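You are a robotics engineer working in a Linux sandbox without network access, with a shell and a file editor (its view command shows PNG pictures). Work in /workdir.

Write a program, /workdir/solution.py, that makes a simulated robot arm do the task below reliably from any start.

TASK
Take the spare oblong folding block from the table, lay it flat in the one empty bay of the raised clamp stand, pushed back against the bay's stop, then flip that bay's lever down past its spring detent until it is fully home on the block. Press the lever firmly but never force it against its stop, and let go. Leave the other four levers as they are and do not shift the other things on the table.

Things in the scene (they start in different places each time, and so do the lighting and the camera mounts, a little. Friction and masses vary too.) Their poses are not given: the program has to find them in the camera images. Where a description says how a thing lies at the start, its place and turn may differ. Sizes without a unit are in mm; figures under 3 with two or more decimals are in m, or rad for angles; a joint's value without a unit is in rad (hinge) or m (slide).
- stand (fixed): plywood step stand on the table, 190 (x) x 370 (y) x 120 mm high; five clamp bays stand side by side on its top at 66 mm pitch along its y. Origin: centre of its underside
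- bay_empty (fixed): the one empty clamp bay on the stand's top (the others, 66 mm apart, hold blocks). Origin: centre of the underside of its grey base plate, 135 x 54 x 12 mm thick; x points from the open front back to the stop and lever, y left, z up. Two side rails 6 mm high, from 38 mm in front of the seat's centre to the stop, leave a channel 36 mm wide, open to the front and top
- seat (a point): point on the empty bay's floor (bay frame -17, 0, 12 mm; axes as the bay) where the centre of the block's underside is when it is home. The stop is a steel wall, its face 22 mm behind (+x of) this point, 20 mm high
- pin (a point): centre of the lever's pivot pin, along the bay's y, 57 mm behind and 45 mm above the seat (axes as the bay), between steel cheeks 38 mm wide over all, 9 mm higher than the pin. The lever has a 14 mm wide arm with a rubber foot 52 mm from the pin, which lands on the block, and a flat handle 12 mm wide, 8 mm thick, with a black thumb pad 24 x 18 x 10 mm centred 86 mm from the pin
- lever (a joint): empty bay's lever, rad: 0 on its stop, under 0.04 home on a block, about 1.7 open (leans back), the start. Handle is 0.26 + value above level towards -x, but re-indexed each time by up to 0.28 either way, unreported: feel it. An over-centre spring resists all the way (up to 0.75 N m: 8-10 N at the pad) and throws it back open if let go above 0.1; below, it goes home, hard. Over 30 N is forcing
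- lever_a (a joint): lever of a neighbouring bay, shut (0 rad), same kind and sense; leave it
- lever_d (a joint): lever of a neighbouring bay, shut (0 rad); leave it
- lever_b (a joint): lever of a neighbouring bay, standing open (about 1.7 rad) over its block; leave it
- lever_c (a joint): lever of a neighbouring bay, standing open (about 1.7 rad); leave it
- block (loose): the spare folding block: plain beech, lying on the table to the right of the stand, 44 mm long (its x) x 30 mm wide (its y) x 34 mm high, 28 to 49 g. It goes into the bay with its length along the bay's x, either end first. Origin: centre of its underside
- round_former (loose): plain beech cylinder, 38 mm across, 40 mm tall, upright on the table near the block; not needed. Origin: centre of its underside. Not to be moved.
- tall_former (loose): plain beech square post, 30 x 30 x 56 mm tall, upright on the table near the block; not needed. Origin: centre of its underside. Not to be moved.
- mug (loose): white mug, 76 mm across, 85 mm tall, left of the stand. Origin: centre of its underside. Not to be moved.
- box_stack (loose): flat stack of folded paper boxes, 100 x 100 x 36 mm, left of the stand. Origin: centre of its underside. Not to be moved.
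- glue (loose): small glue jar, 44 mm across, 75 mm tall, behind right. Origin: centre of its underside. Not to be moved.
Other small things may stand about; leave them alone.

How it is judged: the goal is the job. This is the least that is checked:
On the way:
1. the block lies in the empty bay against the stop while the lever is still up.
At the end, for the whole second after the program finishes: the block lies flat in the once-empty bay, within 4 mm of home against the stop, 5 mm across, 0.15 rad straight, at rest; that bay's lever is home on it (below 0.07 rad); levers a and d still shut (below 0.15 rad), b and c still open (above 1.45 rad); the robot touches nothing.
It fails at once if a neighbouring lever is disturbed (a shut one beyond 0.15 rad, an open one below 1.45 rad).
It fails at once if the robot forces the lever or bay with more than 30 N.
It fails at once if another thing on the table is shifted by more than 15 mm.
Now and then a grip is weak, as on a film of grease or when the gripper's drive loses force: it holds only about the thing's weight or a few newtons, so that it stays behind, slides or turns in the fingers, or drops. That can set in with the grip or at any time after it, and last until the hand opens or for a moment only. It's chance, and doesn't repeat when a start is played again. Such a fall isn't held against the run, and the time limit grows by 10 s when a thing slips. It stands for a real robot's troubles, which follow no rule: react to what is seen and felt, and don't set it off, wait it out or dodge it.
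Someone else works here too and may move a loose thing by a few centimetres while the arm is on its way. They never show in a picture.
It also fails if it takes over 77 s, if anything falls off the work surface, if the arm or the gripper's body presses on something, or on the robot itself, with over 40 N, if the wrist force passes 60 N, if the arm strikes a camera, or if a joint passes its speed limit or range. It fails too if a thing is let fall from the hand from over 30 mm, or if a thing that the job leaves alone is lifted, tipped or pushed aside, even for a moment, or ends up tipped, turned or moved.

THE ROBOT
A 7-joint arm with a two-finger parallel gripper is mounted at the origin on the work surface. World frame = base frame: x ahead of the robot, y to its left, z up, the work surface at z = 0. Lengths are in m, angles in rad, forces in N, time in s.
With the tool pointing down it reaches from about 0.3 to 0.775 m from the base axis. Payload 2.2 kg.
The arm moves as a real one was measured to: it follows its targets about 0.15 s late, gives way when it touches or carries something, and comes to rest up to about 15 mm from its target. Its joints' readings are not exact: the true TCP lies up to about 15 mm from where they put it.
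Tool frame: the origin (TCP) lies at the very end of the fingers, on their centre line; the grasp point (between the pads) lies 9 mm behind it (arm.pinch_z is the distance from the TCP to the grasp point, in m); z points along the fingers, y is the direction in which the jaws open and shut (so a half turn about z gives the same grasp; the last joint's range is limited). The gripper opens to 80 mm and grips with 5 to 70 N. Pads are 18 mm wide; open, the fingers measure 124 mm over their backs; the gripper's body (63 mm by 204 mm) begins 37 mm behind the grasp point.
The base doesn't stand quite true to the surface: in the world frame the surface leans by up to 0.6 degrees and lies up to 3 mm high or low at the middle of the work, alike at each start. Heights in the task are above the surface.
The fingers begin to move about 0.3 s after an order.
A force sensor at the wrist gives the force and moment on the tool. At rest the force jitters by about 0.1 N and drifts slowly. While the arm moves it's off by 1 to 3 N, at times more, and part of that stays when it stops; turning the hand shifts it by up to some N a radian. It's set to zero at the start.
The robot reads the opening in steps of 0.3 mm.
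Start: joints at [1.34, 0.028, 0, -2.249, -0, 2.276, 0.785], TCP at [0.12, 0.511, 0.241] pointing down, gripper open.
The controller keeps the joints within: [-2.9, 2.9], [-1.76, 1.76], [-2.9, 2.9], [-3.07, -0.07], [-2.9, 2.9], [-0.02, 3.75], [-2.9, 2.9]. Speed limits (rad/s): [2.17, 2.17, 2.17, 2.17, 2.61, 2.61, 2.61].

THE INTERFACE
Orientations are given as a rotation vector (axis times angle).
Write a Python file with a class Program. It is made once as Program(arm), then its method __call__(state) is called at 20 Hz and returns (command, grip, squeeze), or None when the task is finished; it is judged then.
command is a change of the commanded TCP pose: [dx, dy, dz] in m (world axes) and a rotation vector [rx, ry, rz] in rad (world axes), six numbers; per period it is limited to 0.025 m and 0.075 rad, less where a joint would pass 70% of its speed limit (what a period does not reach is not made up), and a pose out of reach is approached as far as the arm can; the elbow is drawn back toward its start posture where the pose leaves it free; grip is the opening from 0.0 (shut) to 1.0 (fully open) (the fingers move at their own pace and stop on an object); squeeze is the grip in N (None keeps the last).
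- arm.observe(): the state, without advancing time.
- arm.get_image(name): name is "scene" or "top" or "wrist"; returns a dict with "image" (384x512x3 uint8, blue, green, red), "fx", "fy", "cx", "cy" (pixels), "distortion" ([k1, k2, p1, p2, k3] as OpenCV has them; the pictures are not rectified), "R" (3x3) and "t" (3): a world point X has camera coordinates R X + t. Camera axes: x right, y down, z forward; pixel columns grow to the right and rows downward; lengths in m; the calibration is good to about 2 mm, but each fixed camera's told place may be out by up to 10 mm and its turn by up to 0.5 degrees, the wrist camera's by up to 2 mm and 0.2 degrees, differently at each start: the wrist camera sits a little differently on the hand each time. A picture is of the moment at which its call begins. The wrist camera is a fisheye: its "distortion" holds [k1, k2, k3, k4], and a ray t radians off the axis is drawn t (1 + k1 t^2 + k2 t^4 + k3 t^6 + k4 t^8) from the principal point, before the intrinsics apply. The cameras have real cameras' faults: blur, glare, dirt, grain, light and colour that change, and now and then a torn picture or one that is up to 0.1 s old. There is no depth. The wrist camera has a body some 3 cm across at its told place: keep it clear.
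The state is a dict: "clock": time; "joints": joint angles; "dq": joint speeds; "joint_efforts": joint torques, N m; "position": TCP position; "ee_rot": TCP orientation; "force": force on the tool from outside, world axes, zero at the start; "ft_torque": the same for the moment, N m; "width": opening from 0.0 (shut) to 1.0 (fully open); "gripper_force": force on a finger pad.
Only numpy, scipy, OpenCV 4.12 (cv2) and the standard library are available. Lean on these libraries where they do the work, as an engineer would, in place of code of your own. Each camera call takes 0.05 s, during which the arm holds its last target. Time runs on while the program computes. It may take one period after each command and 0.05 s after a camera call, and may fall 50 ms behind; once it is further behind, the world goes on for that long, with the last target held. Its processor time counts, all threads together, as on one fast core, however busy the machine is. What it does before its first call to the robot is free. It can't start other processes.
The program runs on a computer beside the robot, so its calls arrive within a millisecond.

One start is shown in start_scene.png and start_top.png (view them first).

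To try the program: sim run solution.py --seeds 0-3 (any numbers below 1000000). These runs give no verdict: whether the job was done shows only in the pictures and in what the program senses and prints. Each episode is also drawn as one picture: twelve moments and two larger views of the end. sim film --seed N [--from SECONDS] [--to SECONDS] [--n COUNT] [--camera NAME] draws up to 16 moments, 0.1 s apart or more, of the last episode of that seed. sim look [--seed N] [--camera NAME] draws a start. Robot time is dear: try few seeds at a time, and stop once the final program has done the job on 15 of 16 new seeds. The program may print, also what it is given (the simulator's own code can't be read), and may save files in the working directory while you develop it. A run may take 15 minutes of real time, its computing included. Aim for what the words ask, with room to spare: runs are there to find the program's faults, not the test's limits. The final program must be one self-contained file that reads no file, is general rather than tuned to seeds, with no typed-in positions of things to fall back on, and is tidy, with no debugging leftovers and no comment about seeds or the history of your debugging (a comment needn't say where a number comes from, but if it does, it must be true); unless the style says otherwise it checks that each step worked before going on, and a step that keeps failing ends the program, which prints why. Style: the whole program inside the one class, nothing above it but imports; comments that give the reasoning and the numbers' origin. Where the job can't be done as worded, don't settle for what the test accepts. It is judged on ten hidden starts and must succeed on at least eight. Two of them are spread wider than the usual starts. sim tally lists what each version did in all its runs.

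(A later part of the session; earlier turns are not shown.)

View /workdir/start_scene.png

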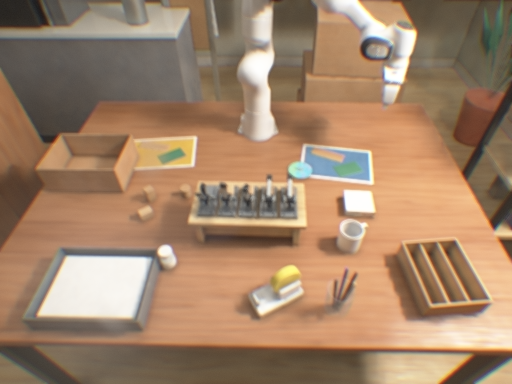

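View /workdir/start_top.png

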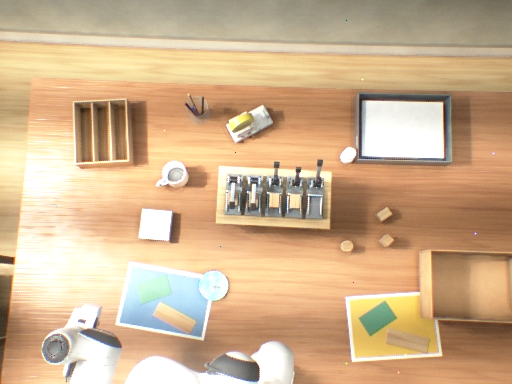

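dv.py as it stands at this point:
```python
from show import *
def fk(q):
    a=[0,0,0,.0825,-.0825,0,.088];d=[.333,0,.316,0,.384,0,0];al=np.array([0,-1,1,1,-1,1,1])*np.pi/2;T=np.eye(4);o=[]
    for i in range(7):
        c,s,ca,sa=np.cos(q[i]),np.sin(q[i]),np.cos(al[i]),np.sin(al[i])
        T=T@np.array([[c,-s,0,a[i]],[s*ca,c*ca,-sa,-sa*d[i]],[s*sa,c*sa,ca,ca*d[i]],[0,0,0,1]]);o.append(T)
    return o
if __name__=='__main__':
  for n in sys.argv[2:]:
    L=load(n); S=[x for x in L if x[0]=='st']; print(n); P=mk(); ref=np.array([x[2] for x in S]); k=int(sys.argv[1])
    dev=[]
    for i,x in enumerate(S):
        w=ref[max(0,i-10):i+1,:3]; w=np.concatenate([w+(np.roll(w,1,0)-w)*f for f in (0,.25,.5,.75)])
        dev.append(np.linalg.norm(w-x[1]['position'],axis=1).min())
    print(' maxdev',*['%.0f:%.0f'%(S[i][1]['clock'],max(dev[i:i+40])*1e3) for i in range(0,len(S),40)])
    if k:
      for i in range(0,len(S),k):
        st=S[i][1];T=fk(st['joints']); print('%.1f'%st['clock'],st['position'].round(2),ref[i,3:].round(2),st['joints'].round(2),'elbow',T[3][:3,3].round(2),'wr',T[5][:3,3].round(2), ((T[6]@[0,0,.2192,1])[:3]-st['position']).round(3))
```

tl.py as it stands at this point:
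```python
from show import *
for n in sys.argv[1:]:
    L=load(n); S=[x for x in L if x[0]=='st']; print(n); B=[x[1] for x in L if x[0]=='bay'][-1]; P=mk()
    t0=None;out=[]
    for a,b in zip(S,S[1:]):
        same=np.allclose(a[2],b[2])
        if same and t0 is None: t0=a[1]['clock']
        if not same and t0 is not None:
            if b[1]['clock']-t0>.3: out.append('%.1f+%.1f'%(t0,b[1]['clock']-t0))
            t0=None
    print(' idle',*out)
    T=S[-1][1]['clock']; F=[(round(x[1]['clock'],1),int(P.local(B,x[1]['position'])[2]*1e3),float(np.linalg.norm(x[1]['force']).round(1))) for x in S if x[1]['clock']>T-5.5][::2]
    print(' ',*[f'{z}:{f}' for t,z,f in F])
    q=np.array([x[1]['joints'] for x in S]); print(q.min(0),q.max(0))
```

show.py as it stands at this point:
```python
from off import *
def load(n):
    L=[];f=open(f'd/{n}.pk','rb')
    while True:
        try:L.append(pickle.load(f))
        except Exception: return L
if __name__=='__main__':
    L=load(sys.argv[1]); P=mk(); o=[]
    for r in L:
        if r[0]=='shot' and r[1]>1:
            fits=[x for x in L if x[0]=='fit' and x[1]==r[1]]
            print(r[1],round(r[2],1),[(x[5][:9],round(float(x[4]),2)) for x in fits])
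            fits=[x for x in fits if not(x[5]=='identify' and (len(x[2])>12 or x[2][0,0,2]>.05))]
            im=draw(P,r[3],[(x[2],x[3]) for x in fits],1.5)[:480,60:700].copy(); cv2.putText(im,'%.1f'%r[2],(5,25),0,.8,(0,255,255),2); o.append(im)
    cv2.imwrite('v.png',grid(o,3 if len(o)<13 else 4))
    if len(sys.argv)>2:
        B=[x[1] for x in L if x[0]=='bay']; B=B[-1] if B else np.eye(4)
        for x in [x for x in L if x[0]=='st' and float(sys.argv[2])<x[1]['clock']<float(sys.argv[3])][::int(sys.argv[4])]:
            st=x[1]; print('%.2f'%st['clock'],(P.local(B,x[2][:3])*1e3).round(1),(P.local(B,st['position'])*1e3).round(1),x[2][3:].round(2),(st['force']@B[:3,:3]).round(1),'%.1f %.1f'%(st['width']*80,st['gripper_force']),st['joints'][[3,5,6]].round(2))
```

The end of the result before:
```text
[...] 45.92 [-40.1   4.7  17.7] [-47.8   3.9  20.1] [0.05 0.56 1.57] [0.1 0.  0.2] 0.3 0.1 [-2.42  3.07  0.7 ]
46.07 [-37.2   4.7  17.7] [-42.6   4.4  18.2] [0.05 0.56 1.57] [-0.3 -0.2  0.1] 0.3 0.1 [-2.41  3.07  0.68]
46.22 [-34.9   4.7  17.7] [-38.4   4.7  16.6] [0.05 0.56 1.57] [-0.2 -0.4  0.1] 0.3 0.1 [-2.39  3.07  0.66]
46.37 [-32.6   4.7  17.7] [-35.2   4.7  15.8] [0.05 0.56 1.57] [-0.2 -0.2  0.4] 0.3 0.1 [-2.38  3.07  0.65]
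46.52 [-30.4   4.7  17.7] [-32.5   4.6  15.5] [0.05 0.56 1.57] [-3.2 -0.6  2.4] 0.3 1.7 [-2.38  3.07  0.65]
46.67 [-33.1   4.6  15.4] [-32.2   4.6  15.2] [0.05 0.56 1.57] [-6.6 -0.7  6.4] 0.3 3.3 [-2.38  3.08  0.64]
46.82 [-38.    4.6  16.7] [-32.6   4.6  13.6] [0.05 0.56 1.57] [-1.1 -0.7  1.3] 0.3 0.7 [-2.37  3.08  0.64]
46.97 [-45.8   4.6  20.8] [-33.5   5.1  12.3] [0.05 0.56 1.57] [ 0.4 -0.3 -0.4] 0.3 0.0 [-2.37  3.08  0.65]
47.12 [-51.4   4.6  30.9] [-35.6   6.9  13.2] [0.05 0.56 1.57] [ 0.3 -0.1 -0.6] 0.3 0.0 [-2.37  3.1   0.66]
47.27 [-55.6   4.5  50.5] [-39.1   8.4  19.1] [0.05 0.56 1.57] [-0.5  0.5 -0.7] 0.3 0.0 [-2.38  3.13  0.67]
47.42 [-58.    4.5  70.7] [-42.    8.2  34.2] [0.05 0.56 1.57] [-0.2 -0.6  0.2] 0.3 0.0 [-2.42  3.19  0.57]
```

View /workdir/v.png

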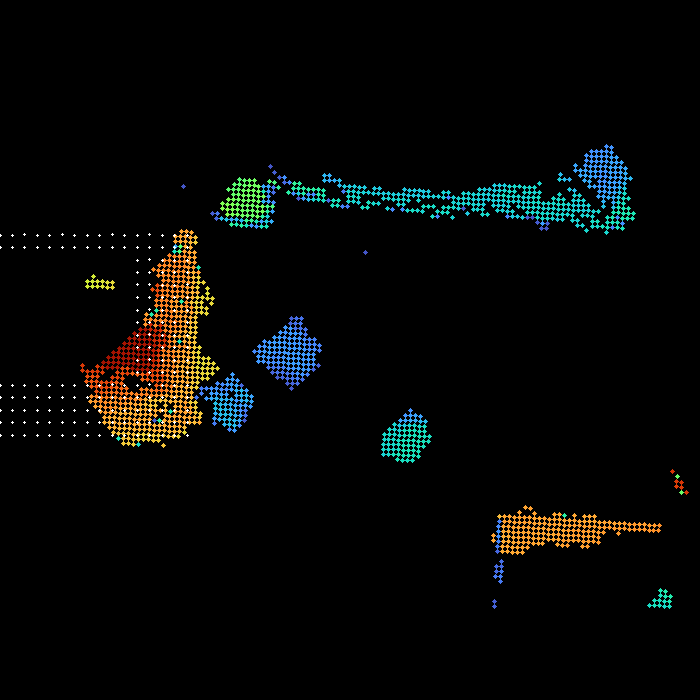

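```bash
cd /workdir; python3 dv.py 20 L566_-70 | cut -c1-135; python3 tl.py L566_-7 L581_41 L566_-70| grep '^\['; python3 - <<'E'
from show import *
L=load('L566_-70');P=mk()
for x in [x for x in L if x[0]=='st' and 41<x[1]['clock']<47][::6]:
    print(round(x[1]['clock'],1),P.difference(x[2],P.frame(x[1]['position'],x[1]['ee_rot']))[3:],x[1]['joints'].round(2))
E
```

```text
L566_-70
 maxdev 0:12 2:12 5:9 7:7 10:8 12:7 14:7 16:7 18:8 20:13 22:19 24:8 26:7 29:5 31:8 33:15 35:5 37:4 39:11 41:7 43:9 45:4 47:19 49:8 52:2
0.0 [0.12 0.51 0.24] [1.34 0.   0.  ] [ 1.34  0.03  0.   -2.25  0.    2.28  0.79] elbow [0.02 0.09 0.65] wr [0.1  0.43 0.46] [ 0. -0.  
1.3 [0.24 0.35 0.24] [0.86 0.13 0.  ] [ 1.12 -0.3  -0.15 -2.62 -0.06  2.37  0.79] elbow [ 0.   -0.02  0.66] wr [0.19 0.26 0.46] [ 0. -0
2.3 [0.41 0.07 0.26] [0.26 0.29 0.  ] [ 0.54 -0.49 -0.43 -2.78 -0.23  2.56  0.72] elbow [-0.05 -0.07  0.65] wr [0.27 0.02 0.45] [ 0. -0
3.3 [ 0.51 -0.07  0.26] [0.06 0.35 0.  ] [ 0.36 -0.18 -0.51 -2.53 -0.03  2.71  0.59] elbow [ 0.03 -0.03  0.66] wr [ 0.35 -0.06  0.44] [
4.6 [ 0.49 -0.17  0.27] [0.04 0.21 0.  ] [ 0.12 -0.17 -0.47 -2.48  0.03  2.62  0.37] elbow [ 0.02 -0.03  0.66] wr [ 0.34 -0.13  0.45] [
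5.6 [ 0.39 -0.43  0.3 ] [0. 0. 0.] [-0.28  0.11 -0.58 -2.02  0.09  2.16 -0.11] elbow [ 0.09 -0.07  0.64] wr [ 0.32 -0.36  0.51] [-0. -0
6.7 [ 0.39 -0.44  0.3 ] [0. 0. 0.] [-0.47  0.15 -0.41 -1.94  0.08  2.07 -0.13] elbow [ 0.1  -0.08  0.63] wr [ 0.33 -0.38  0.52] [-0. -0
7.7 [ 0.45 -0.51  0.3 ] [0. 0. 0.] [-0.64  0.46 -0.26 -1.49  0.1   1.93 -0.13] elbow [ 0.16 -0.14  0.58] wr [ 0.4  -0.44  0.52] [ 0. -0
9.5 [ 0.45 -0.51  0.3 ] [0.63 0.   0.  ] [-0.73  0.44 -0.14 -1.52  0.08  1.93 -0.35] elbow [ 0.15 -0.15  0.58] wr [ 0.4  -0.44  0.52] [
10.5 [ 0.4  -0.45  0.25] [1.73 0.   0.  ] [-0.86  0.26  0.01 -1.92 -0.    2.13 -1.58] elbow [ 0.1  -0.12  0.62] wr [ 0.34 -0.39  0.47] 
11.5 [ 0.38 -0.44  0.11] [1.8 0.  0. ] [-0.87  0.42  0.02 -2.08 -0.02  2.47 -1.82] elbow [ 0.13 -0.15  0.59] wr [ 0.33 -0.38  0.33] [-0
12.9 [ 0.38 -0.45  0.1 ] [1.81 0.   0.  ] [-0.88  0.45  0.02 -2.07 -0.02  2.52 -1.87] elbow [ 0.14 -0.16  0.58] wr [ 0.33 -0.38  0.32] 
14.1 [ 0.39 -0.43  0.05] [1.83 0.   0.  ] [-0.87  0.54  0.03 -2.09 -0.02  2.62 -1.88] elbow [ 0.15 -0.18  0.56] wr [ 0.33 -0.37  0.27] 
15.1 [ 0.38 -0.43  0.02] [1.83 0.   0.  ] [-0.86  0.59  0.02 -2.1  -0.02  2.7  -1.88] elbow [ 0.16 -0.18  0.55] wr [ 0.32 -0.36  0.24] 
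16.1 [ 0.39 -0.43  0.02] [1.83 0.   0.  ] [-0.85  0.61  0.01 -2.08 -0.02  2.7  -1.88] elbow [ 0.16 -0.19  0.54] wr [ 0.33 -0.37  0.24] 
17.1 [ 0.39 -0.44  0.04] [1.83 0.   0.  ] [-0.85  0.57  0.01 -2.07 -0.02  2.65 -1.87] elbow [ 0.16 -0.18  0.55] wr [ 0.33 -0.37  0.26] 
18.4 [ 0.39 -0.43  0.04] [1.83 0.   0.  ] [-0.85  0.54  0.01 -2.1  -0.02  2.64 -1.87] elbow [ 0.15 -0.18  0.56] wr [ 0.33 -0.37  0.26] 
19.4 [ 0.38 -0.42  0.11] [ 1.24 -0.    0.  ] [-0.82  0.37 -0.01 -2.15  0.01  2.5  -1.63] elbow [ 0.13 -0.14  0.6 ] wr [ 0.32 -0.35  0.3
20.4 [ 0.35 -0.36  0.11] [ 0.26 -0.01  0.  ] [-0.63  0.23 -0.15 -2.37  0.04  2.57 -0.36] elbow [ 0.11 -0.1   0.62] wr [ 0.3  -0.29  0.3
21.4 [ 0.35 -0.36  0.03] [ 0.26 -0.01  0.  ] [-0.68  0.43 -0.1  -2.36  0.09  2.79 -0.32] elbow [ 0.16 -0.14  0.59] wr [ 0.3  -0.29  0.2
22.4 [ 0.36 -0.36  0.02] [ 0.26 -0.01  0.  ] [-0.71  0.49 -0.07 -2.33  0.09  2.81 -0.32] elbow [ 0.16 -0.15  0.57] wr [ 0.3  -0.29  0.2
23.4 [ 0.37 -0.37  0.05] [ 0.26 -0.01  0.  ] [-0.72  0.41 -0.06 -2.33  0.06  2.76 -0.3 ] elbow [ 0.15 -0.14  0.59] wr [ 0.31 -0.3   0.2
24.4 [ 0.35 -0.37  0.1 ] [1.33 0.38 0.  ] [-1.01  0.29  0.16 -2.32  0.29  2.54 -1.22] elbow [ 0.1  -0.14  0.61] wr [ 0.28 -0.33  0.32] 
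25.4 [ 0.36 -0.38  0.09] [1.83 0.56 0.  ] [-1.09  0.56  0.22 -1.89  0.13  1.95 -1.95] elbow [ 0.12 -0.2   0.56] wr [ 0.34 -0.43  0.32] 
26.4 [ 0.36 -0.36  0.05] [1.83 0.56 0.  ] [-1.06  0.61  0.2  -1.91  0.13  2.   -1.99] elbow [ 0.14 -0.21  0.54] wr [ 0.34 -0.42  0.28] 
27.6 [ 0.36 -0.36  0.04] [1.84 0.56 0.  ] [-1.03  0.62  0.17 -1.93  0.13  2.03 -2.01] elbow [ 0.14 -0.21  0.54] wr [ 0.34 -0.41  0.27] 
28.6 [ 0.36 -0.37  0.02] [1.84 0.56 0.  ] [-1.02  0.7   0.16 -1.86  0.13  2.05 -2.02] elbow [ 0.15 -0.22  0.52] wr [ 0.35 -0.42  0.25] 
29.6 [ 0.36 -0.37  0.02] [1.84 0.56 0.  ] [-1.02  0.7   0.15 -1.85  0.14  2.03 -2.03] elbow [ 0.15 -0.22  0.52] wr [ 0.35 -0.42  0.25] 
30.6 [ 0.36 -0.37  0.05] [1.84 0.56 0.  ] [-1.01  0.65  0.15 -1.87  0.15  1.98 -2.03] elbow [ 0.15 -0.21  0.54] wr [ 0.35 -0.42  0.27] 
31.8 [ 0.37 -0.38  0.14] [1.82 0.56 0.  ] [-1.01  0.46  0.14 -1.88  0.16  1.84 -2.03] elbow [ 0.12 -0.17  0.58] wr [ 0.35 -0.42  0.37] 
32.8 [ 0.42 -0.36  0.21] [0.5  0.37 0.  ] [-0.95  0.2   0.12 -2.13  0.48  2.18 -1.28] elbow [ 0.09 -0.11  0.63] wr [ 0.32 -0.35  0.42] 
33.8 [ 0.46 -0.27  0.21] [0.04 0.3  0.  ] [-0.71  0.02  0.15 -2.4   0.38  2.59 -0.17] elbow [ 0.07 -0.05  0.65] wr [ 0.34 -0.22  0.41] 
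34.8 [ 0.45 -0.02  0.21] [0.04 0.43 0.  ] [-0.39 -0.23  0.41 -2.77  0.37  2.88  0.41] elbow [0.01 0.03 0.66] wr [0.29 0.01 0.39] [ 0. -
35.8 [ 0.52 -0.02  0.17] [0.04 0.55 0.  ] [-0.45  0.13  0.61 -2.55  1.11  3.27 -0.27] elbow [ 0.12 -0.    0.64] wr [0.36 0.05 0.34] [ 0
36.8 [ 0.52 -0.02  0.17] [0.04 0.55 0.  ] [-0.52  0.14  0.66 -2.57  0.94  3.29 -0.12] elbow [ 0.12 -0.01  0.64] wr [0.36 0.05 0.33] [-0
38.0 [ 0.52 -0.01  0.16] [0.05 0.55 0.  ] [-0.62  0.16  0.73 -2.62  0.71  3.33  0.08] elbow [ 0.12 -0.02  0.63] wr [0.34 0.04 0.32] [ 0
39.3 [ 0.52 -0.01  0.15] [0.05 0.55 0.  ] [-0.52  0.21  0.57 -2.64  0.42  3.39  0.32] elbow [ 0.14 -0.03  0.63] wr [0.34 0.02 0.29] [ 0
40.3 [ 0.53 -0.01  0.15] [0.05 0.55 0.  ] [-0.46  0.19  0.48 -2.64  0.25  3.39  0.47] elbow [ 0.14 -0.02  0.63] wr [0.34 0.01 0.29] [-0
41.3 [ 0.51 -0.01  0.2 ] [0.05 0.55 0.76] [-1.67  0.05  1.6  -2.7  -0.2   3.25  0.57] elbow [ 0.08 -0.02  0.65] wr [ 0.32 -0.02  0.34] 
42.3 [ 0.49 -0.01  0.2 ] [0.05 0.56 1.57] [-1.93  0.07  1.66 -2.63 -1.29  3.25  0.29] elbow [ 0.07 -0.04  0.65] wr [ 0.33 -0.09  0.36] 
43.3 [ 0.48 -0.01  0.17] [0.05 0.56 1.57] [-1.24  0.16  0.97 -2.51 -1.82  3.19  0.65] elbow [ 0.1  -0.07  0.64] wr [ 0.36 -0.1   0.35] 
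44.3 [ 0.49 -0.01  0.15] [0.05 0.56 1.57] [-1.29  0.35  1.04 -2.46 -2.02  3.07  0.82] elbow [ 0.11 -0.12  0.61] wr [ 0.38 -0.11  0.33] 
45.3 [ 0.49 -0.01  0.15] [0.05 0.56 1.57] [-1.27  0.29  1.02 -2.48 -1.97  3.07  0.81] elbow [ 0.11 -0.11  0.62] wr [ 0.37 -0.1   0.34] 
46.3 [ 0.52 -0.01  0.15] [0.05 0.56 1.57] [-1.07  0.36  0.85 -2.39 -1.83  3.07  0.66] elbow [ 0.13 -0.11  0.61] wr [ 0.4  -0.1   0.33] 
47.3 [ 0.52 -0.01  0.15] [0.05 0.56 1.57] [-1.01  0.31  0.77 -2.39 -1.83  3.15  0.66] elbow [ 0.13 -0.1   0.62] wr [ 0.4  -0.11  0.33] 
48.3 [ 0.51 -0.01  0.21] [0.05 0.49 1.03] [-1.91  0.2   1.71 -2.61 -1.02  3.07  0.14] elbow [ 0.06 -0.07  0.65] wr [ 0.34 -0.07  0.37] 
49.3 [ 0.52 -0.01  0.26] [ 0.05  0.35 -0.  ] [-1.99  0.34  1.92 -2.5  -0.6   2.7   1.04] elbow [ 0.04 -0.1   0.64] wr [ 0.37 -0.05  0.4
50.3 [ 0.53 -0.01  0.27] [ 0.05  0.35 -0.  ] [-1.95  0.38  1.9  -2.46 -0.64  2.61  1.17] elbow [ 0.04 -0.11  0.64] wr [ 0.37 -0.05  0.4
51.6 [ 0.54 -0.01  0.3 ] [0.04 0.23 0.  ] [-1.88  0.43  1.88 -2.35 -0.63  2.46  1.18] elbow [ 0.04 -0.13  0.63] wr [ 0.4  -0.05  0.48] 
52.6 [ 0.68 -0.01  0.28] [0.04 0.   0.  ] [-0.8   0.59  0.96 -1.64 -0.53  2.02  1.06] elbow [ 0.2  -0.11  0.57] wr [ 0.58 -0.04  0.49] 
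53.6 [ 0.71 -0.01  0.24] [0.04 0.   0.  ] [-0.47  0.65  0.6  -1.47 -0.39  2.03  0.95] elbow [ 0.24 -0.07  0.54] wr [ 0.62 -0.03  0.45] 
54.6 [ 0.7  -0.01  0.24] [0.04 0.   0.  ] [-0.32  0.61  0.4  -1.45 -0.25  1.99  0.87] elbow [ 0.24 -0.05  0.55] wr [ 0.62 -0.02  0.46] 
55.6 [ 0.68 -0.01  0.24] [0.04 0.   0.  ] [-0.24  0.48  0.27 -1.6  -0.15  2.07  0.82] elbow [ 0.22 -0.03  0.58] wr [ 0.59 -0.02  0.46] 
56.6 [ 0.63 -0.01  0.26] [0.04 0.01 0.  ] [-0.2   0.29  0.2  -1.85 -0.07  2.14  0.77] elbow [ 0.17 -0.02  0.61] wr [ 0.54 -0.01  0.48] 
57.6 [ 0.58 -0.01  0.24] [0.04 0.46 0.  ] [-0.17  0.04  0.15 -2.39  0.07  2.83  0.66] elbow [ 0.09 -0.    0.65] wr [ 0.41 -0.01  0.41] 
58.6 [ 0.54 -0.01  0.22] [0.04 0.56 0.  ] [-0.05  0.    0.09 -2.58  0.47  3.14  0.32] elbow [0.08 0.   0.65] wr [0.36 0.02 0.37] [ 0. -
59.6 [ 0.54 -0.02  0.21] [0.04 0.56 0.  ] [-0.03  0.04  0.09 -2.58  0.51  3.19  0.27] elbow [0.09 0.   0.65] wr [0.36 0.02 0.36] [ 0. -
60.6 [ 0.51 -0.01  0.27] [0.04 0.4  0.  ] [-0.08 -0.18  0.06 -2.57  0.11  2.79  0.62] elbow [0.03 0.   0.66] wr [ 0.35 -0.01  0.44] [ 0
[-2.4763 -0.4289 -0.5534 -2.7609 -1.9559  1.9461 -1.8719] [ 1.3399  0.5903  2.3528 -1.4172  0.6504  3.4384  1.6512]
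[-0.6022 -0.3634 -0.5257 -2.7839 -0.1669  1.9458 -2.694 ] [ 1.3399  0.5985  0.3267 -1.4101  1.9404  3.1943  0.8209]
[-2.0092 -0.5109 -0.5835 -2.7941 -2.0206  1.8213 -2.0256] [ 1.3399  0.7023  1.9181 -1.416   1.1149  3.391   1.1795]
41.0 [-0.1408  0.0004  0.2058] [-1.23  0.07  1.19 -2.68 -0.    3.26  0.64]
41.3 [-0.2519 -0.0088  0.4017] [-1.67  0.05  1.6  -2.7  -0.2   3.25  0.57]
41.6 [-0.2338 -0.0159  0.3999] [-1.98  0.05  1.8  -2.7  -0.7   3.25  0.57]
41.9 [-0.1685 -0.0087  0.3012] [-2.01  0.05  1.76 -2.67 -1.07  3.25  0.49]
42.2 [-0.0745  0.004   0.1448] [-1.94  0.06  1.68 -2.64 -1.26  3.25  0.34]
42.5 [0.0042 0.0093 0.0017] [-1.9   0.1   1.64 -2.63 -1.31  3.22  0.2 ]
42.8 [ 0.0109 -0.017  -0.031 ] [-1.64  0.12  1.36 -2.63 -1.31  3.22  0.15]
43.1 [ 0.0223 -0.0134 -0.0546] [-1.27  0.12  1.   -2.56 -1.61  3.23  0.44]
43.4 [ 0.0281 -0.0048 -0.0288] [-1.24  0.19  0.97 -2.5  -1.89  3.17  0.71]
43.7 [-0.0014 -0.0058 -0.0033] [-1.24  0.31  0.99 -2.47 -2.    3.08  0.81]
44.0 [-0.0293  0.0014 -0.0003] [-1.27  0.36  1.01 -2.46 -2.02  3.07  0.82]
44.3 [-0.0269  0.0098  0.0006] [-1.29  0.35  1.04 -2.46 -2.02  3.07  0.82]
44.6 [ 0.0023  0.0053 -0.0041] [-1.29  0.32  1.04 -2.47 -2.02  3.07  0.82]
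44.9 [0.0194 0.0033 0.0018] [-1.29  0.29  1.04 -2.48 -2.01  3.07  0.82]
45.2 [ 0.01   -0.0003  0.015 ] [-1.28  0.29  1.04 -2.48 -1.99  3.07  0.82]
45.5 [ 0.0104 -0.0002  0.0223] [-1.23  0.29  0.99 -2.46 -1.93  3.07  0.78]
45.8 [0.0082 0.0013 0.0123] [-1.16  0.32  0.93 -2.43 -1.88  3.07  0.71]
46.1 [-0.0001 -0.0014  0.0033] [-1.11  0.35  0.88 -2.4  -1.85  3.07  0.67]
46.4 [ 0.0009 -0.0025  0.0014] [-1.06  0.36  0.84 -2.38 -1.83  3.07  0.65]
46.7 [-0.0023 -0.0047 -0.0004] [-1.03  0.36  0.81 -2.38 -1.82  3.08  0.64]
```

```bash
cd /workdir && wc solution.py && sed -n 1,420p solution.py
```

```bash
cd /workdir && sed -n 421,800p solution.py
```

```bash
cd /workdir && sed -n '801,$p' solution.py; cat dev.py t8.py ed.py off.py; ls d
```

```text
  993  6796 56357 solution.py
from collections import deque, namedtuple

import cv2
import numpy as np
from scipy import ndimage
from scipy.interpolate import PchipInterpolator
from scipy.optimize import differential_evolution, least_squares
from scipy.spatial.transform import Rotation


class Program:
    """Lay the spare block in the empty clamp bay, push it home and shut the lever on it.

    The top camera only says roughly where the stand is. All else is measured with the wrist
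    camera from close by, so that the error of the joint readings drops out.

    Shut levers of the next bays overhang the seat, just where the 204 mm wide body of the hand
    would be. So the block is held with the hand leaning back, set down in the mouth of the
    channel, and pushed home with the hand turned edgewise, which fits between the levers.

    A hand pose is (x, y, z, yaw, tilt, spin): the fingers point `tilt` away from straight down
    towards the heading `yaw`, and the hand is turned by `spin` about them. Frames are 4x4
    matrices. The bay's frame has its origin at the seat. Steps are generators of commands.
    """

    class Setback(Exception):
        """A step did not work."""

    Fit = namedtuple("Fit", "frame score")
    Piece = namedtuple("Piece", "frame size")

    # Sizes from the task. A size is (length, width, height) of a thing as it lies.
    FLAT, ON_SIDE, ON_END = (0.044, 0.030, 0.034), (0.044, 0.034, 0.030), (0.034, 0.030, 0.044)
    POST, ROUND = (0.030, 0.030, 0.056), (0.038, 0.038, 0.040)
    PITCH = 0.066
    PLATE, PLATE_X = (0.135, 0.054, 0.012), 0.017
    PLATE_FRONT = -0.048   # the front edge as it shows in wrist pictures, measured from blocks that are home
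    SEAT_HEIGHT = 0.120 + 0.012
    PIN = np.array([0.057, 0.045])
    PAD_RADIUS = 0.086
    FULL_OPENING = 0.080

    # A shut handle reaches to 41 mm in front of the seat. With the block set down 38 mm short of
    # home (its centre still 10 mm inside the plate's edge), held 9 mm in front of its centre and
    # the hand leaning by 32 degrees, the hand's body stays in front of that.
    MOUTH_X, GRASP_OFFSET, LEAN = -0.038, 0.009, 0.56
    GRASP_DEPTH = 0.010    # grasp point below the block's top: the 18 mm pads just lie on it
    SQUEEZE = 35.0
    CLEARANCE = 0.010      # least planned gap to other things; slow moves stray by some 5 mm
    BUMP = 12.0            # N; well above the sensor's error in motion, well below any limit

    def __init__(self, arm):
        self.shapes = {s: self.prism(s) for s in (self.FLAT, self.ON_SIDE, self.ON_END, self.POST)}
        self.shapes[self.ROUND] = self.prism(self.ROUND, sides=12)
        self.arm = arm
        self.grip, self.squeeze = 1.0, self.SQUEEZE
        self.stand = None      # frame of the middle bay
        self.slot = None       # the empty bay, in pitches to the left of the middle one
        self.table_z = 0.0
        self.whereabouts = "table"    # of the block: "table", "hand" or "bay"
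        self.lies = [self.FLAT]       # the ways in which the block may be lying
        self.known = None           # the block on the table, and whether the jaws are still round it
        self.clutter = np.empty((0, 3))
        self.search_steps = deque([(0.0, 0.0), (0.1, -0.08), (-0.2, 0.0), (0.1, 0.08)])
        self.recent = deque(maxlen=3)
        self.steps = self.run()

    def __call__(self, state):
        self.state = state
        self.recent.append(self.tool())
        command = next(self.steps, None)
        return None if command is None else (command, self.grip, self.squeeze)

    # ------------------------------------------------------------------ the job

    def run(self):
        x_axis = self.tool()[:3, 0]
        self.pose = np.r_[self.state["position"], np.arctan2(x_axis[1], x_axis[0]), 0.0, 0.0]
        self.trail = deque([self.pose] * 6, maxlen=6)
        self.hand_in_camera = np.linalg.inv(self.camera(self.arm.get_image("wrist"))) @ self.tool()
        try:
            yield from self.persist(self.find_bay, 3)
            # The block lies to the right of the stand: look at the middle of the arm's reach there.
            self.search_at = np.array([0.51, self.stand[1, 3] - 0.40])
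            yield from self.persist(self.load_block, 6)
            yield from self.persist(self.shut_lever, 3)
            self.say("done: the block is home and the lever is shut on it")
        except self.Setback as why:
            self.say(f"giving up: {why}")

    def persist(self, step, tries):
        for left in reversed(range(tries)):
            try:
                return (yield from step())
            except self.Setback as why:
                if not left:
                    raise
                self.say(f"{why}; trying again")

    def say(self, text):
        print(f"[{self.state['clock']:5.1f} s] {text}")

    def find_bay(self):
        self.stand = self.stand_from_above(self.shoot("top"))
        yield from self.move(self.at(self.stand, -0.055, 0, 0.13, tilt=0.35), tolerance=0.015)
        shot = self.shoot()
        self.measure_stand(shot, reach=0.03)
        # Strips along both edges of a block's top show even beside a shut lever.
        x, y = np.meshgrid(np.linspace(-0.018, 0.018, 7), np.linspace(-0.012, 0.012, 7))
        top = np.c_[x.ravel(), y.ravel(), np.full(x.size, self.FLAT[2])]
        wood = np.array([np.percentile(self.woodiness(shot, self.stand, top + [0, k * self.PITCH, 0]), 75)
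                         for k in range(-2, 3)])
        least, second = np.sort(wood)[:2]
        if second - least < 0.2:
            raise self.Setback("cannot tell which bay is empty")
        self.slot = int(np.argmin(wood)) - 2
        self.wood_from = (least + np.median(wood)) / 2
        self.say(f"the empty bay is number {3 - self.slot} from the left")

    def load_block(self):
        """Carry on from wherever the block is until it lies against the stop."""
        if self.whereabouts == "bay":
            yield from self.check_bay()
        if self.whereabouts == "hand" and not self.hold_will_do():
            yield from self.take_back()
        if self.whereabouts == "table":
            yield from self.fetch()
        if self.whereabouts == "hand":
            yield from self.lay_in_bay()
        yield from self.push_home()

    # ------------------------------------------------------------------ picking the block up

    def fetch(self):
        """Pick the block up ready for the bay, first putting it where and how it can be if need be."""
        for _ in range(4):
            # What is known of the block serves once; after a setback it is searched for afresh.
            block, in_jaws = self.known or ((yield from self.survey()), False)
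            self.known = None
            yield from self.pick(block, in_jaws)
            if self.hold_is_good():
                return
            yield from self.put_on_table()
        raise self.Setback("cannot get a usable hold on the block")

    def survey(self):
        """Map the table around `search_at` by stereo; return the block, and keep the rest as clutter."""
        self.grip = 1.0
        if self.pose[2] < 0.2:
            yield from self.move(self.raised(self.pose, 0.26), settle=False)
        # The camera sits 67 mm ahead of the fingers. The 100 mm baseline runs aslant, so that
        # edges and grain along either axis of the table give a disparity.
        shots = []
        for side in (-1, 1):
            x, y = self.search_at + [-0.09 + 0.035 * side, -0.035 * side]
            yield from self.move([max(x, 0.3), y, 0.30, 0, 0, 0], tolerance=0.015)
            shots.append(self.shoot())
        cells = self.height_map(*shots)
        blocks = []
        for blob in self.blobs(cells):
            top = np.percentile(cells[blob, 2], 75) - self.table_z
            centre = self.frame([*np.median(cells[blob, :2], axis=0), self.table_z])
            # Heights came out between 1 mm too low and 7 mm too high.
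            sizes = [size for size in (*self.lies, self.POST, self.ROUND)
                     if -0.006 < top - size[2] < (0.003 if size == self.ON_SIDE else 0.011)]
            if (set(sizes) & set(self.lies) and np.linalg.norm(centre[:2, 3] - self.search_at) < 0.33
                    and np.median(self.woodiness(shots[0], np.eye(4), cells[blob])) > self.wood_from):
                piece, score = self.identify(shots, centre, 0.012, sizes)
                if piece is not None:
                    blocks.append((score, piece))
        if not blocks:
            # Next time, look a little further round.
            self.search_at = self.search_at + self.search_steps[0]
            self.search_steps.rotate(-1)
            raise self.Setback("cannot find the block")
        block = max(blocks, key=lambda b: b[0])[1]
        own = np.all(np.abs(self.local(block.frame, cells)[:, :2]) < np.array(block.size[:2]) / 2 + 0.014, axis=1)
        self.clutter = self.columns(np.vstack([cells[~own], self.stand_outline()]))
        return block

    def approach(self, block, seen_close):
        """Bring the open hand over the block, measuring it anew on the way in case it was moved."""
        for _ in range(5):
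            grasp, width = self.plan_grasp(block)
            route = []
            if not seen_close or np.abs(grasp[3:] - self.pose[3:]).max() > 0.3:
                hover = grasp + [-0.02 * np.cos(grasp[3]), -0.02 * np.sin(grasp[3]), 0.08, 0, 0, 0]
                # Turn the hand only while it is above everything.
                high = max(hover[2], min(self.pose[2], 0.2))
                route = [self.raised(self.pose, high)] if self.pose[2] < high else []
                route += [self.raised(hover, high), hover]
            if not seen_close:
                self.grip = 1.0
                yield from self.move(*route, tolerance=0.012)
                seen, _ = self.identify([self.shoot()], block.frame, 0.05, [block.size, self.POST, self.ROUND])
                if seen is None:
                    raise self.Setback("the block is not where it was")
                # A small shift is the joint readings' error, and holds for the things round about too.
                shift = seen.frame[:2, 3] - block.frame[:2, 3]
                if np.linalg.norm(shift) < 0.013:
                    self.clutter[:, :2] += shift
                block, seen_close = seen, True
                continue
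            self.grip = (width + 0.022) / self.FULL_OPENING
            yield from self.move(*route, grasp + [0, 0, 0.035, 0, 0, 0], last=0.12, tolerance=0.006)
            start = self.frame([*block.frame[:2, 3], self.table_z], [0, 0, self.heading(block.frame)])
            fit = self.fit([self.shoot()], self.shapes[block.size], start, [0.008, 0.008, 0.003, 0, 0, 0.15])
            seen_close = fit.score > 0.5
            if seen_close:
                block = self.Piece(fit.frame, block.size)
                if np.abs(self.plan_grasp(block)[0][3:] - self.pose[3:]).max() < 0.2:
                    return block
        raise self.Setback("the block does not stay in view")

    def pick(self, block, in_jaws):
        """Grasp the block and lift it a little."""
        grasp, width = self.plan_grasp(block)
        route = [grasp]
        if in_jaws and abs(grasp[3] - self.pose[3]) < 0.1:
            # The open jaws are still round the block and need only lean over.
            route.insert(0, (self.pose + grasp) / 2 + [0, 0, 0.006, 0, 0, 0])
        else:
            block = yield from self.approach(block, in_jaws)
            grasp, width = self.plan_grasp(block)
            route = [grasp]
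        self.search_at, self.taken = block.frame[:2, 3], block
        yield from self.move(*route, speed=0.07, tolerance=0.004, bump=6.0)
        yield from self.set_jaws(0.0)
        # The jaws centre and square the block, and its axes are now named after the hand's heading.
        size = block.size if width == block.size[1] else (block.size[1], block.size[0], block.size[2])
        found = self.opening()
        if abs(found - width) > 0.002 and len(self.lies) > 1:
            # After a fall, the jaws tell the 30 mm side from the 34 mm one better than a picture does.
            swap = {self.FLAT[1]: self.FLAT[2], self.FLAT[2]: self.FLAT[1]}
            size = tuple(swap.get(side, side) for side in size)
        if abs(found - size[1]) > 0.002:
            yield from self.set_jaws(width + 0.022)
            raise self.Setback(f"the jaws closed to {found * 1e3:.0f} mm, not {width * 1e3:.0f} mm")
        self.take_hold(size, block.frame[:3, 3])
        yield from self.move(grasp + [0, 0, 0.025, 0, 0, 0], speed=0.06, tolerance=0.012)
        yield from self.measure_hold()

    def take_hold(self, size, base):
        self.held = np.linalg.inv(self.tool()) @ self.frame(base, [0, 0, self.pose[3]])
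        self.held_size, self.whereabouts = size, "hand"

    def plan_grasp(self, block):
        """Return a hand pose and the width it grips: one that suits the bay if there is room for it."""
        yaw = np.arctan2(block.frame[1, 0], block.frame[0, 0])
        lengthwise, crosswise = (0, np.pi), (np.pi / 2, -np.pi / 2)
        # Each way: headings, tilts, grasp offset. A toppled block is taken with the hand laid
        # well over, to be turned by a quarter about the jaws' axis when it is put down.
        if block.size == self.FLAT:
            ways = [(lengthwise, [self.LEAN], self.GRASP_OFFSET), (lengthwise + crosswise, [0, 0.3], 0)]
        else:
            ways = [(crosswise if block.size == self.ON_SIDE else lengthwise, [0.95], 0),
                    (lengthwise + crosswise, [0, 0.3], 0)]
        for n, (headings, tilts, offset) in enumerate(ways):
            options = []
            for heading in headings:
                width = block.size[1] if heading in lengthwise else block.size[0]
                for tilt in tilts:
                    pose = self.grasp_pose(block.frame[:3, 3], block.size[2], yaw + heading, tilt, offset)
                    gap = self.gap(pose, width + 0.022)
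                    if self.reachable(pose) and gap > self.CLEARANCE / (1 + 2 * n):
                        # Room counts up to 20 mm; beyond that, take the least turning, now and for the next grasp.
                        turning = np.abs(pose[3:] - self.pose[3:]).sum() + (0 if heading in ways[0][0] else 2.5)
                        options.append((min(gap, 0.02) - 0.003 * turning, pose, width))
            if options:
                _, pose, width = max(options, key=lambda o: o[0])
                return pose, width
        raise self.Setback("no room for the hand around the block")

    def grasp_pose(self, base, height, yaw, tilt, offset):
        # Of the equal headings, take the one in the middle of the last joint's range.
        middle = np.arctan2(base[1], base[0]) + np.pi / 4
        yaw = middle + (yaw - middle + np.pi) % (2 * np.pi) - np.pi
        ahead = self.arm.pinch_z * np.sin(tilt) - offset
        up = height - self.GRASP_DEPTH - self.arm.pinch_z * np.cos(tilt)
        return np.r_[base + [ahead * np.cos(yaw), ahead * np.sin(yaw), up], yaw, tilt, 0.0]

    def measure_hold(self, shot=None):
        """Measure how the block sits in the jaws; it can only slide between the pads and turn about their axis."""
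        shot = shot or self.shoot()
        shape = self.prism(self.held_size)
        pivot = np.linalg.inv(self.held) @ [0, 0, -self.arm.pinch_z, 1]
        start = shot["tool"] @ self.held
        fit = self.fit([shot], shape, start, [0.004, 0.003, 0.004, 0, 0.05, 0], pivot=pivot[:3], search=False)
        # From above, a small turn is hard to tell from a slide: believe in one only if it fits clearly better.
        if fit.score < 0.7:
            for turn in (0.3, 1.3):
                slipped = self.fit([shot], shape, start, [0.012, 0.003, 0.012, 0, turn, 0], pivot=pivot[:3])
                if slipped.score > fit.score + 0.05:
                    fit = slipped
        if self.dropped() or fit.score < 0.4:
            yield from self.let_go_lost()
        self.held = np.linalg.inv(shot["tool"]) @ fit.frame

    def dropped(self):
        return self.whereabouts == "hand" and self.opening() < self.held_size[1] - 0.004

    def let_go_lost(self):
        """The block is no longer properly in the jaws: note where to look for it."""
        where = self.local(self.bay(), self.state["position"])
        self.whereabouts = "bay" if where[0] > -0.08 and abs(where[1]) < 0.03 else "table"
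        self.search_at = self.state["position"][:2].copy()
        if np.linalg.norm(self.state["position"] - self.taken.frame[:3, 3]) < 0.06:
            self.known = self.taken, False    # it has stayed behind
        else:
            self.lies = [self.FLAT, self.ON_SIDE, self.ON_END]
        yield from self.set_jaws(self.held_size[1] + 0.016)
        raise self.Setback("the block has slipped from the jaws")

    def level_tilt(self):
        """The tilt of the hand at which the held block lies as it did when it was picked up."""
        return np.arctan2(self.held[0, 2], -self.held[2, 2])

    def carrying_pose(self, base, yaw, held):
        """The hand pose that puts a block held as `held` level, with its underside's centre at `base`."""
        pose = np.r_[0.0, 0.0, 0.0, yaw, np.arctan2(held[0, 2], -held[2, 2]), 0.0]
        pose[:3] = base - self.turn(pose).apply(held[:3, 3])
        return pose

    def put_on_table(self):
        """Put the block down in the open, on whichever face is best, turned for a good next grasp."""
        length, width, height = self.held_size
        faces = []
        for quarters in (0, -1, 1):
            size = (height, width, length) if quarters else self.held_size
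            held = (self.held @ self.frame([0, 0, height / 2], [0, quarters * np.pi / 2, 0])
                    @ self.frame([0, 0, -size[2] / 2]))
            tilt = np.arctan2(held[0, 2], -held[2, 2])
            # Further over than this, the camera or the hand's body would come down to the table.
            if -0.75 < tilt < 1.05:
                faces.append((size[2] != self.FLAT[2], abs(tilt), size, held))
        _, _, size, held = min(faces, key=lambda f: f[:2])
        lying = (max(size[:2]), min(size[:2]), size[2])
        quarter = 0.0 if size[0] > size[1] else np.pi / 2
        next_tilt = self.LEAN if lying == self.FLAT else 0.95
        next_turn = quarter + (np.pi / 2 if lying == self.ON_SIDE else 0.0)
        below = np.r_[(self.tool() @ self.held)[:2, 3], self.table_z]
        places = below + np.random.default_rng(0).uniform(-0.15, 0.15, (60, 3)) * [1, 1, 0]
        places = [place for place in places if self.seen_free(place)]
        if np.linalg.norm(below - self.taken.frame[:3, 3]) < 0.02:
            places.append(below)
        options = []
        for base in places:
            for yaw in self.pose[3] + np.arange(0, 2 * np.pi, np.pi / 4):
                again = self.grasp_pose(base, size[2], yaw + next_turn, next_tilt, self.GRASP_OFFSET)
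                put = self.carrying_pose(base, self.grasp_pose(base, 0, yaw, 0, 0)[3], held)
                if self.reachable(put) and self.reachable(again):
                    # Room counts up to 20 mm, at 2 mm for each radian turned or 0.1 m travelled.
                    gap = min(self.gap(put, width + 0.022), self.gap(again, 0.066), 0.02)
                    effort = abs(put[3] - self.pose[3]) + abs(again[3] - put[3]) + 10 * np.linalg.norm(base - below)
                    # The arm tracks best away from the ends of its reach.
                    effort += 20 * max(0.0, abs(self.stretch(again) - 0.48) - 0.14)
                    options.append((gap - 0.002 * effort, gap, put, base))
        _, gap, put, base = max(options, key=lambda o: o[0], default=(0, 0, None, None))
        if gap < self.CLEARANCE:
            raise self.Setback("no free place to put the block down")
        self.say("putting the block down to take a better hold")
        if not np.allclose(base, below) or abs(put[3] - self.pose[3]) > 0.1:
            # 0.11 m up, the block passes over the glue jar.
            high = max(self.pose[2], self.table_z + 0.11)
            yield from self.move(self.raised(self.pose, high), self.raised(put, high), self.raised(put, put[2] + 0.016),
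                                 last=0.15, settle=False)
        yield from self.feel(self.raised(put, put[2] + 0.012), self.raised(put, put[2] - 0.012), force=2.0)
        lies_at = (self.tool() @ held)[:3, 3]
        yield from self.set_jaws(width + 0.022)
        self.whereabouts, self.search_at = "table", base[:2]
        self.known = self.Piece(self.frame(lies_at, [0, 0, put[3] + quarter]), lying), True

    # ------------------------------------------------------------------ into the bay

    def lay_in_bay(self):
        route = []
        if np.linalg.norm(self.local(self.bay(), self.pose[:3])) > 0.1:
            route = [self.raised(self.pose, 0.15), *self.along_front()]
        yield from self.move(*route, self.over_mouth(0.024), last=0.15, tolerance=0.009)
        yield from self.sight_bay()
        if not self.hold_will_do():
            raise self.Setback("the block has turned in the jaws")
        for _ in range(3):
            yield from self.feel(self.over_mouth(0.013), self.over_mouth(-0.010), force=2.0, aim=self.off_channel)
            # The rails are 6 mm high and 3 mm to either side: on one, the block is out by both.
            place = yield from self.sight_bay()
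            if place[2] + abs(place[1]) < 0.0055:
                break
            self.say("the block has met a rail")
            yield from self.move(self.over_mouth(0.016), speed=0.05, tolerance=0.006)
        else:
            raise self.Setback("the block does not go down between the rails")
        sagging = abs(self.level_tilt() - self.pose[4]) > 0.1
        yield from self.set_jaws(self.FLAT[1] + 0.016)
        self.whereabouts, self.block_x = "bay", place[0]
        if sagging:
            yield from self.check_bay()

    def sight_bay(self):
        """Measure the bay and the held block in one picture; return the block's place in the bay."""
        shot = self.shoot()
        self.measure_stand(shot, reach=0.015)
        yield from self.measure_hold(shot)
        return self.held_place(shot["tool"])

    def hold_is_good(self):
        firm = self.state["gripper_force"] > self.SQUEEZE / 2
        return firm and self.held_size == self.FLAT and abs(self.level_tilt() - self.LEAN) < 0.12

    def hold_will_do(self):
        # A block that has sagged nose down in a weak grip still settles flat from its back edge.
        return self.held_size == self.FLAT and -0.15 < self.level_tilt() - self.LEAN < 0.6

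    def held_place(self, tool):
        """The held block's place in the bay: the centre of its underside, but the height of its lowest edge."""
        block = np.linalg.inv(self.bay()) @ tool @ self.held
        return block[:3, 3] - [0, 0, abs(block[2, 0]) * self.FLAT[0] / 2]

    def off_channel(self):
        """Whether the block is about to reach the rails' height without being lined up."""
```

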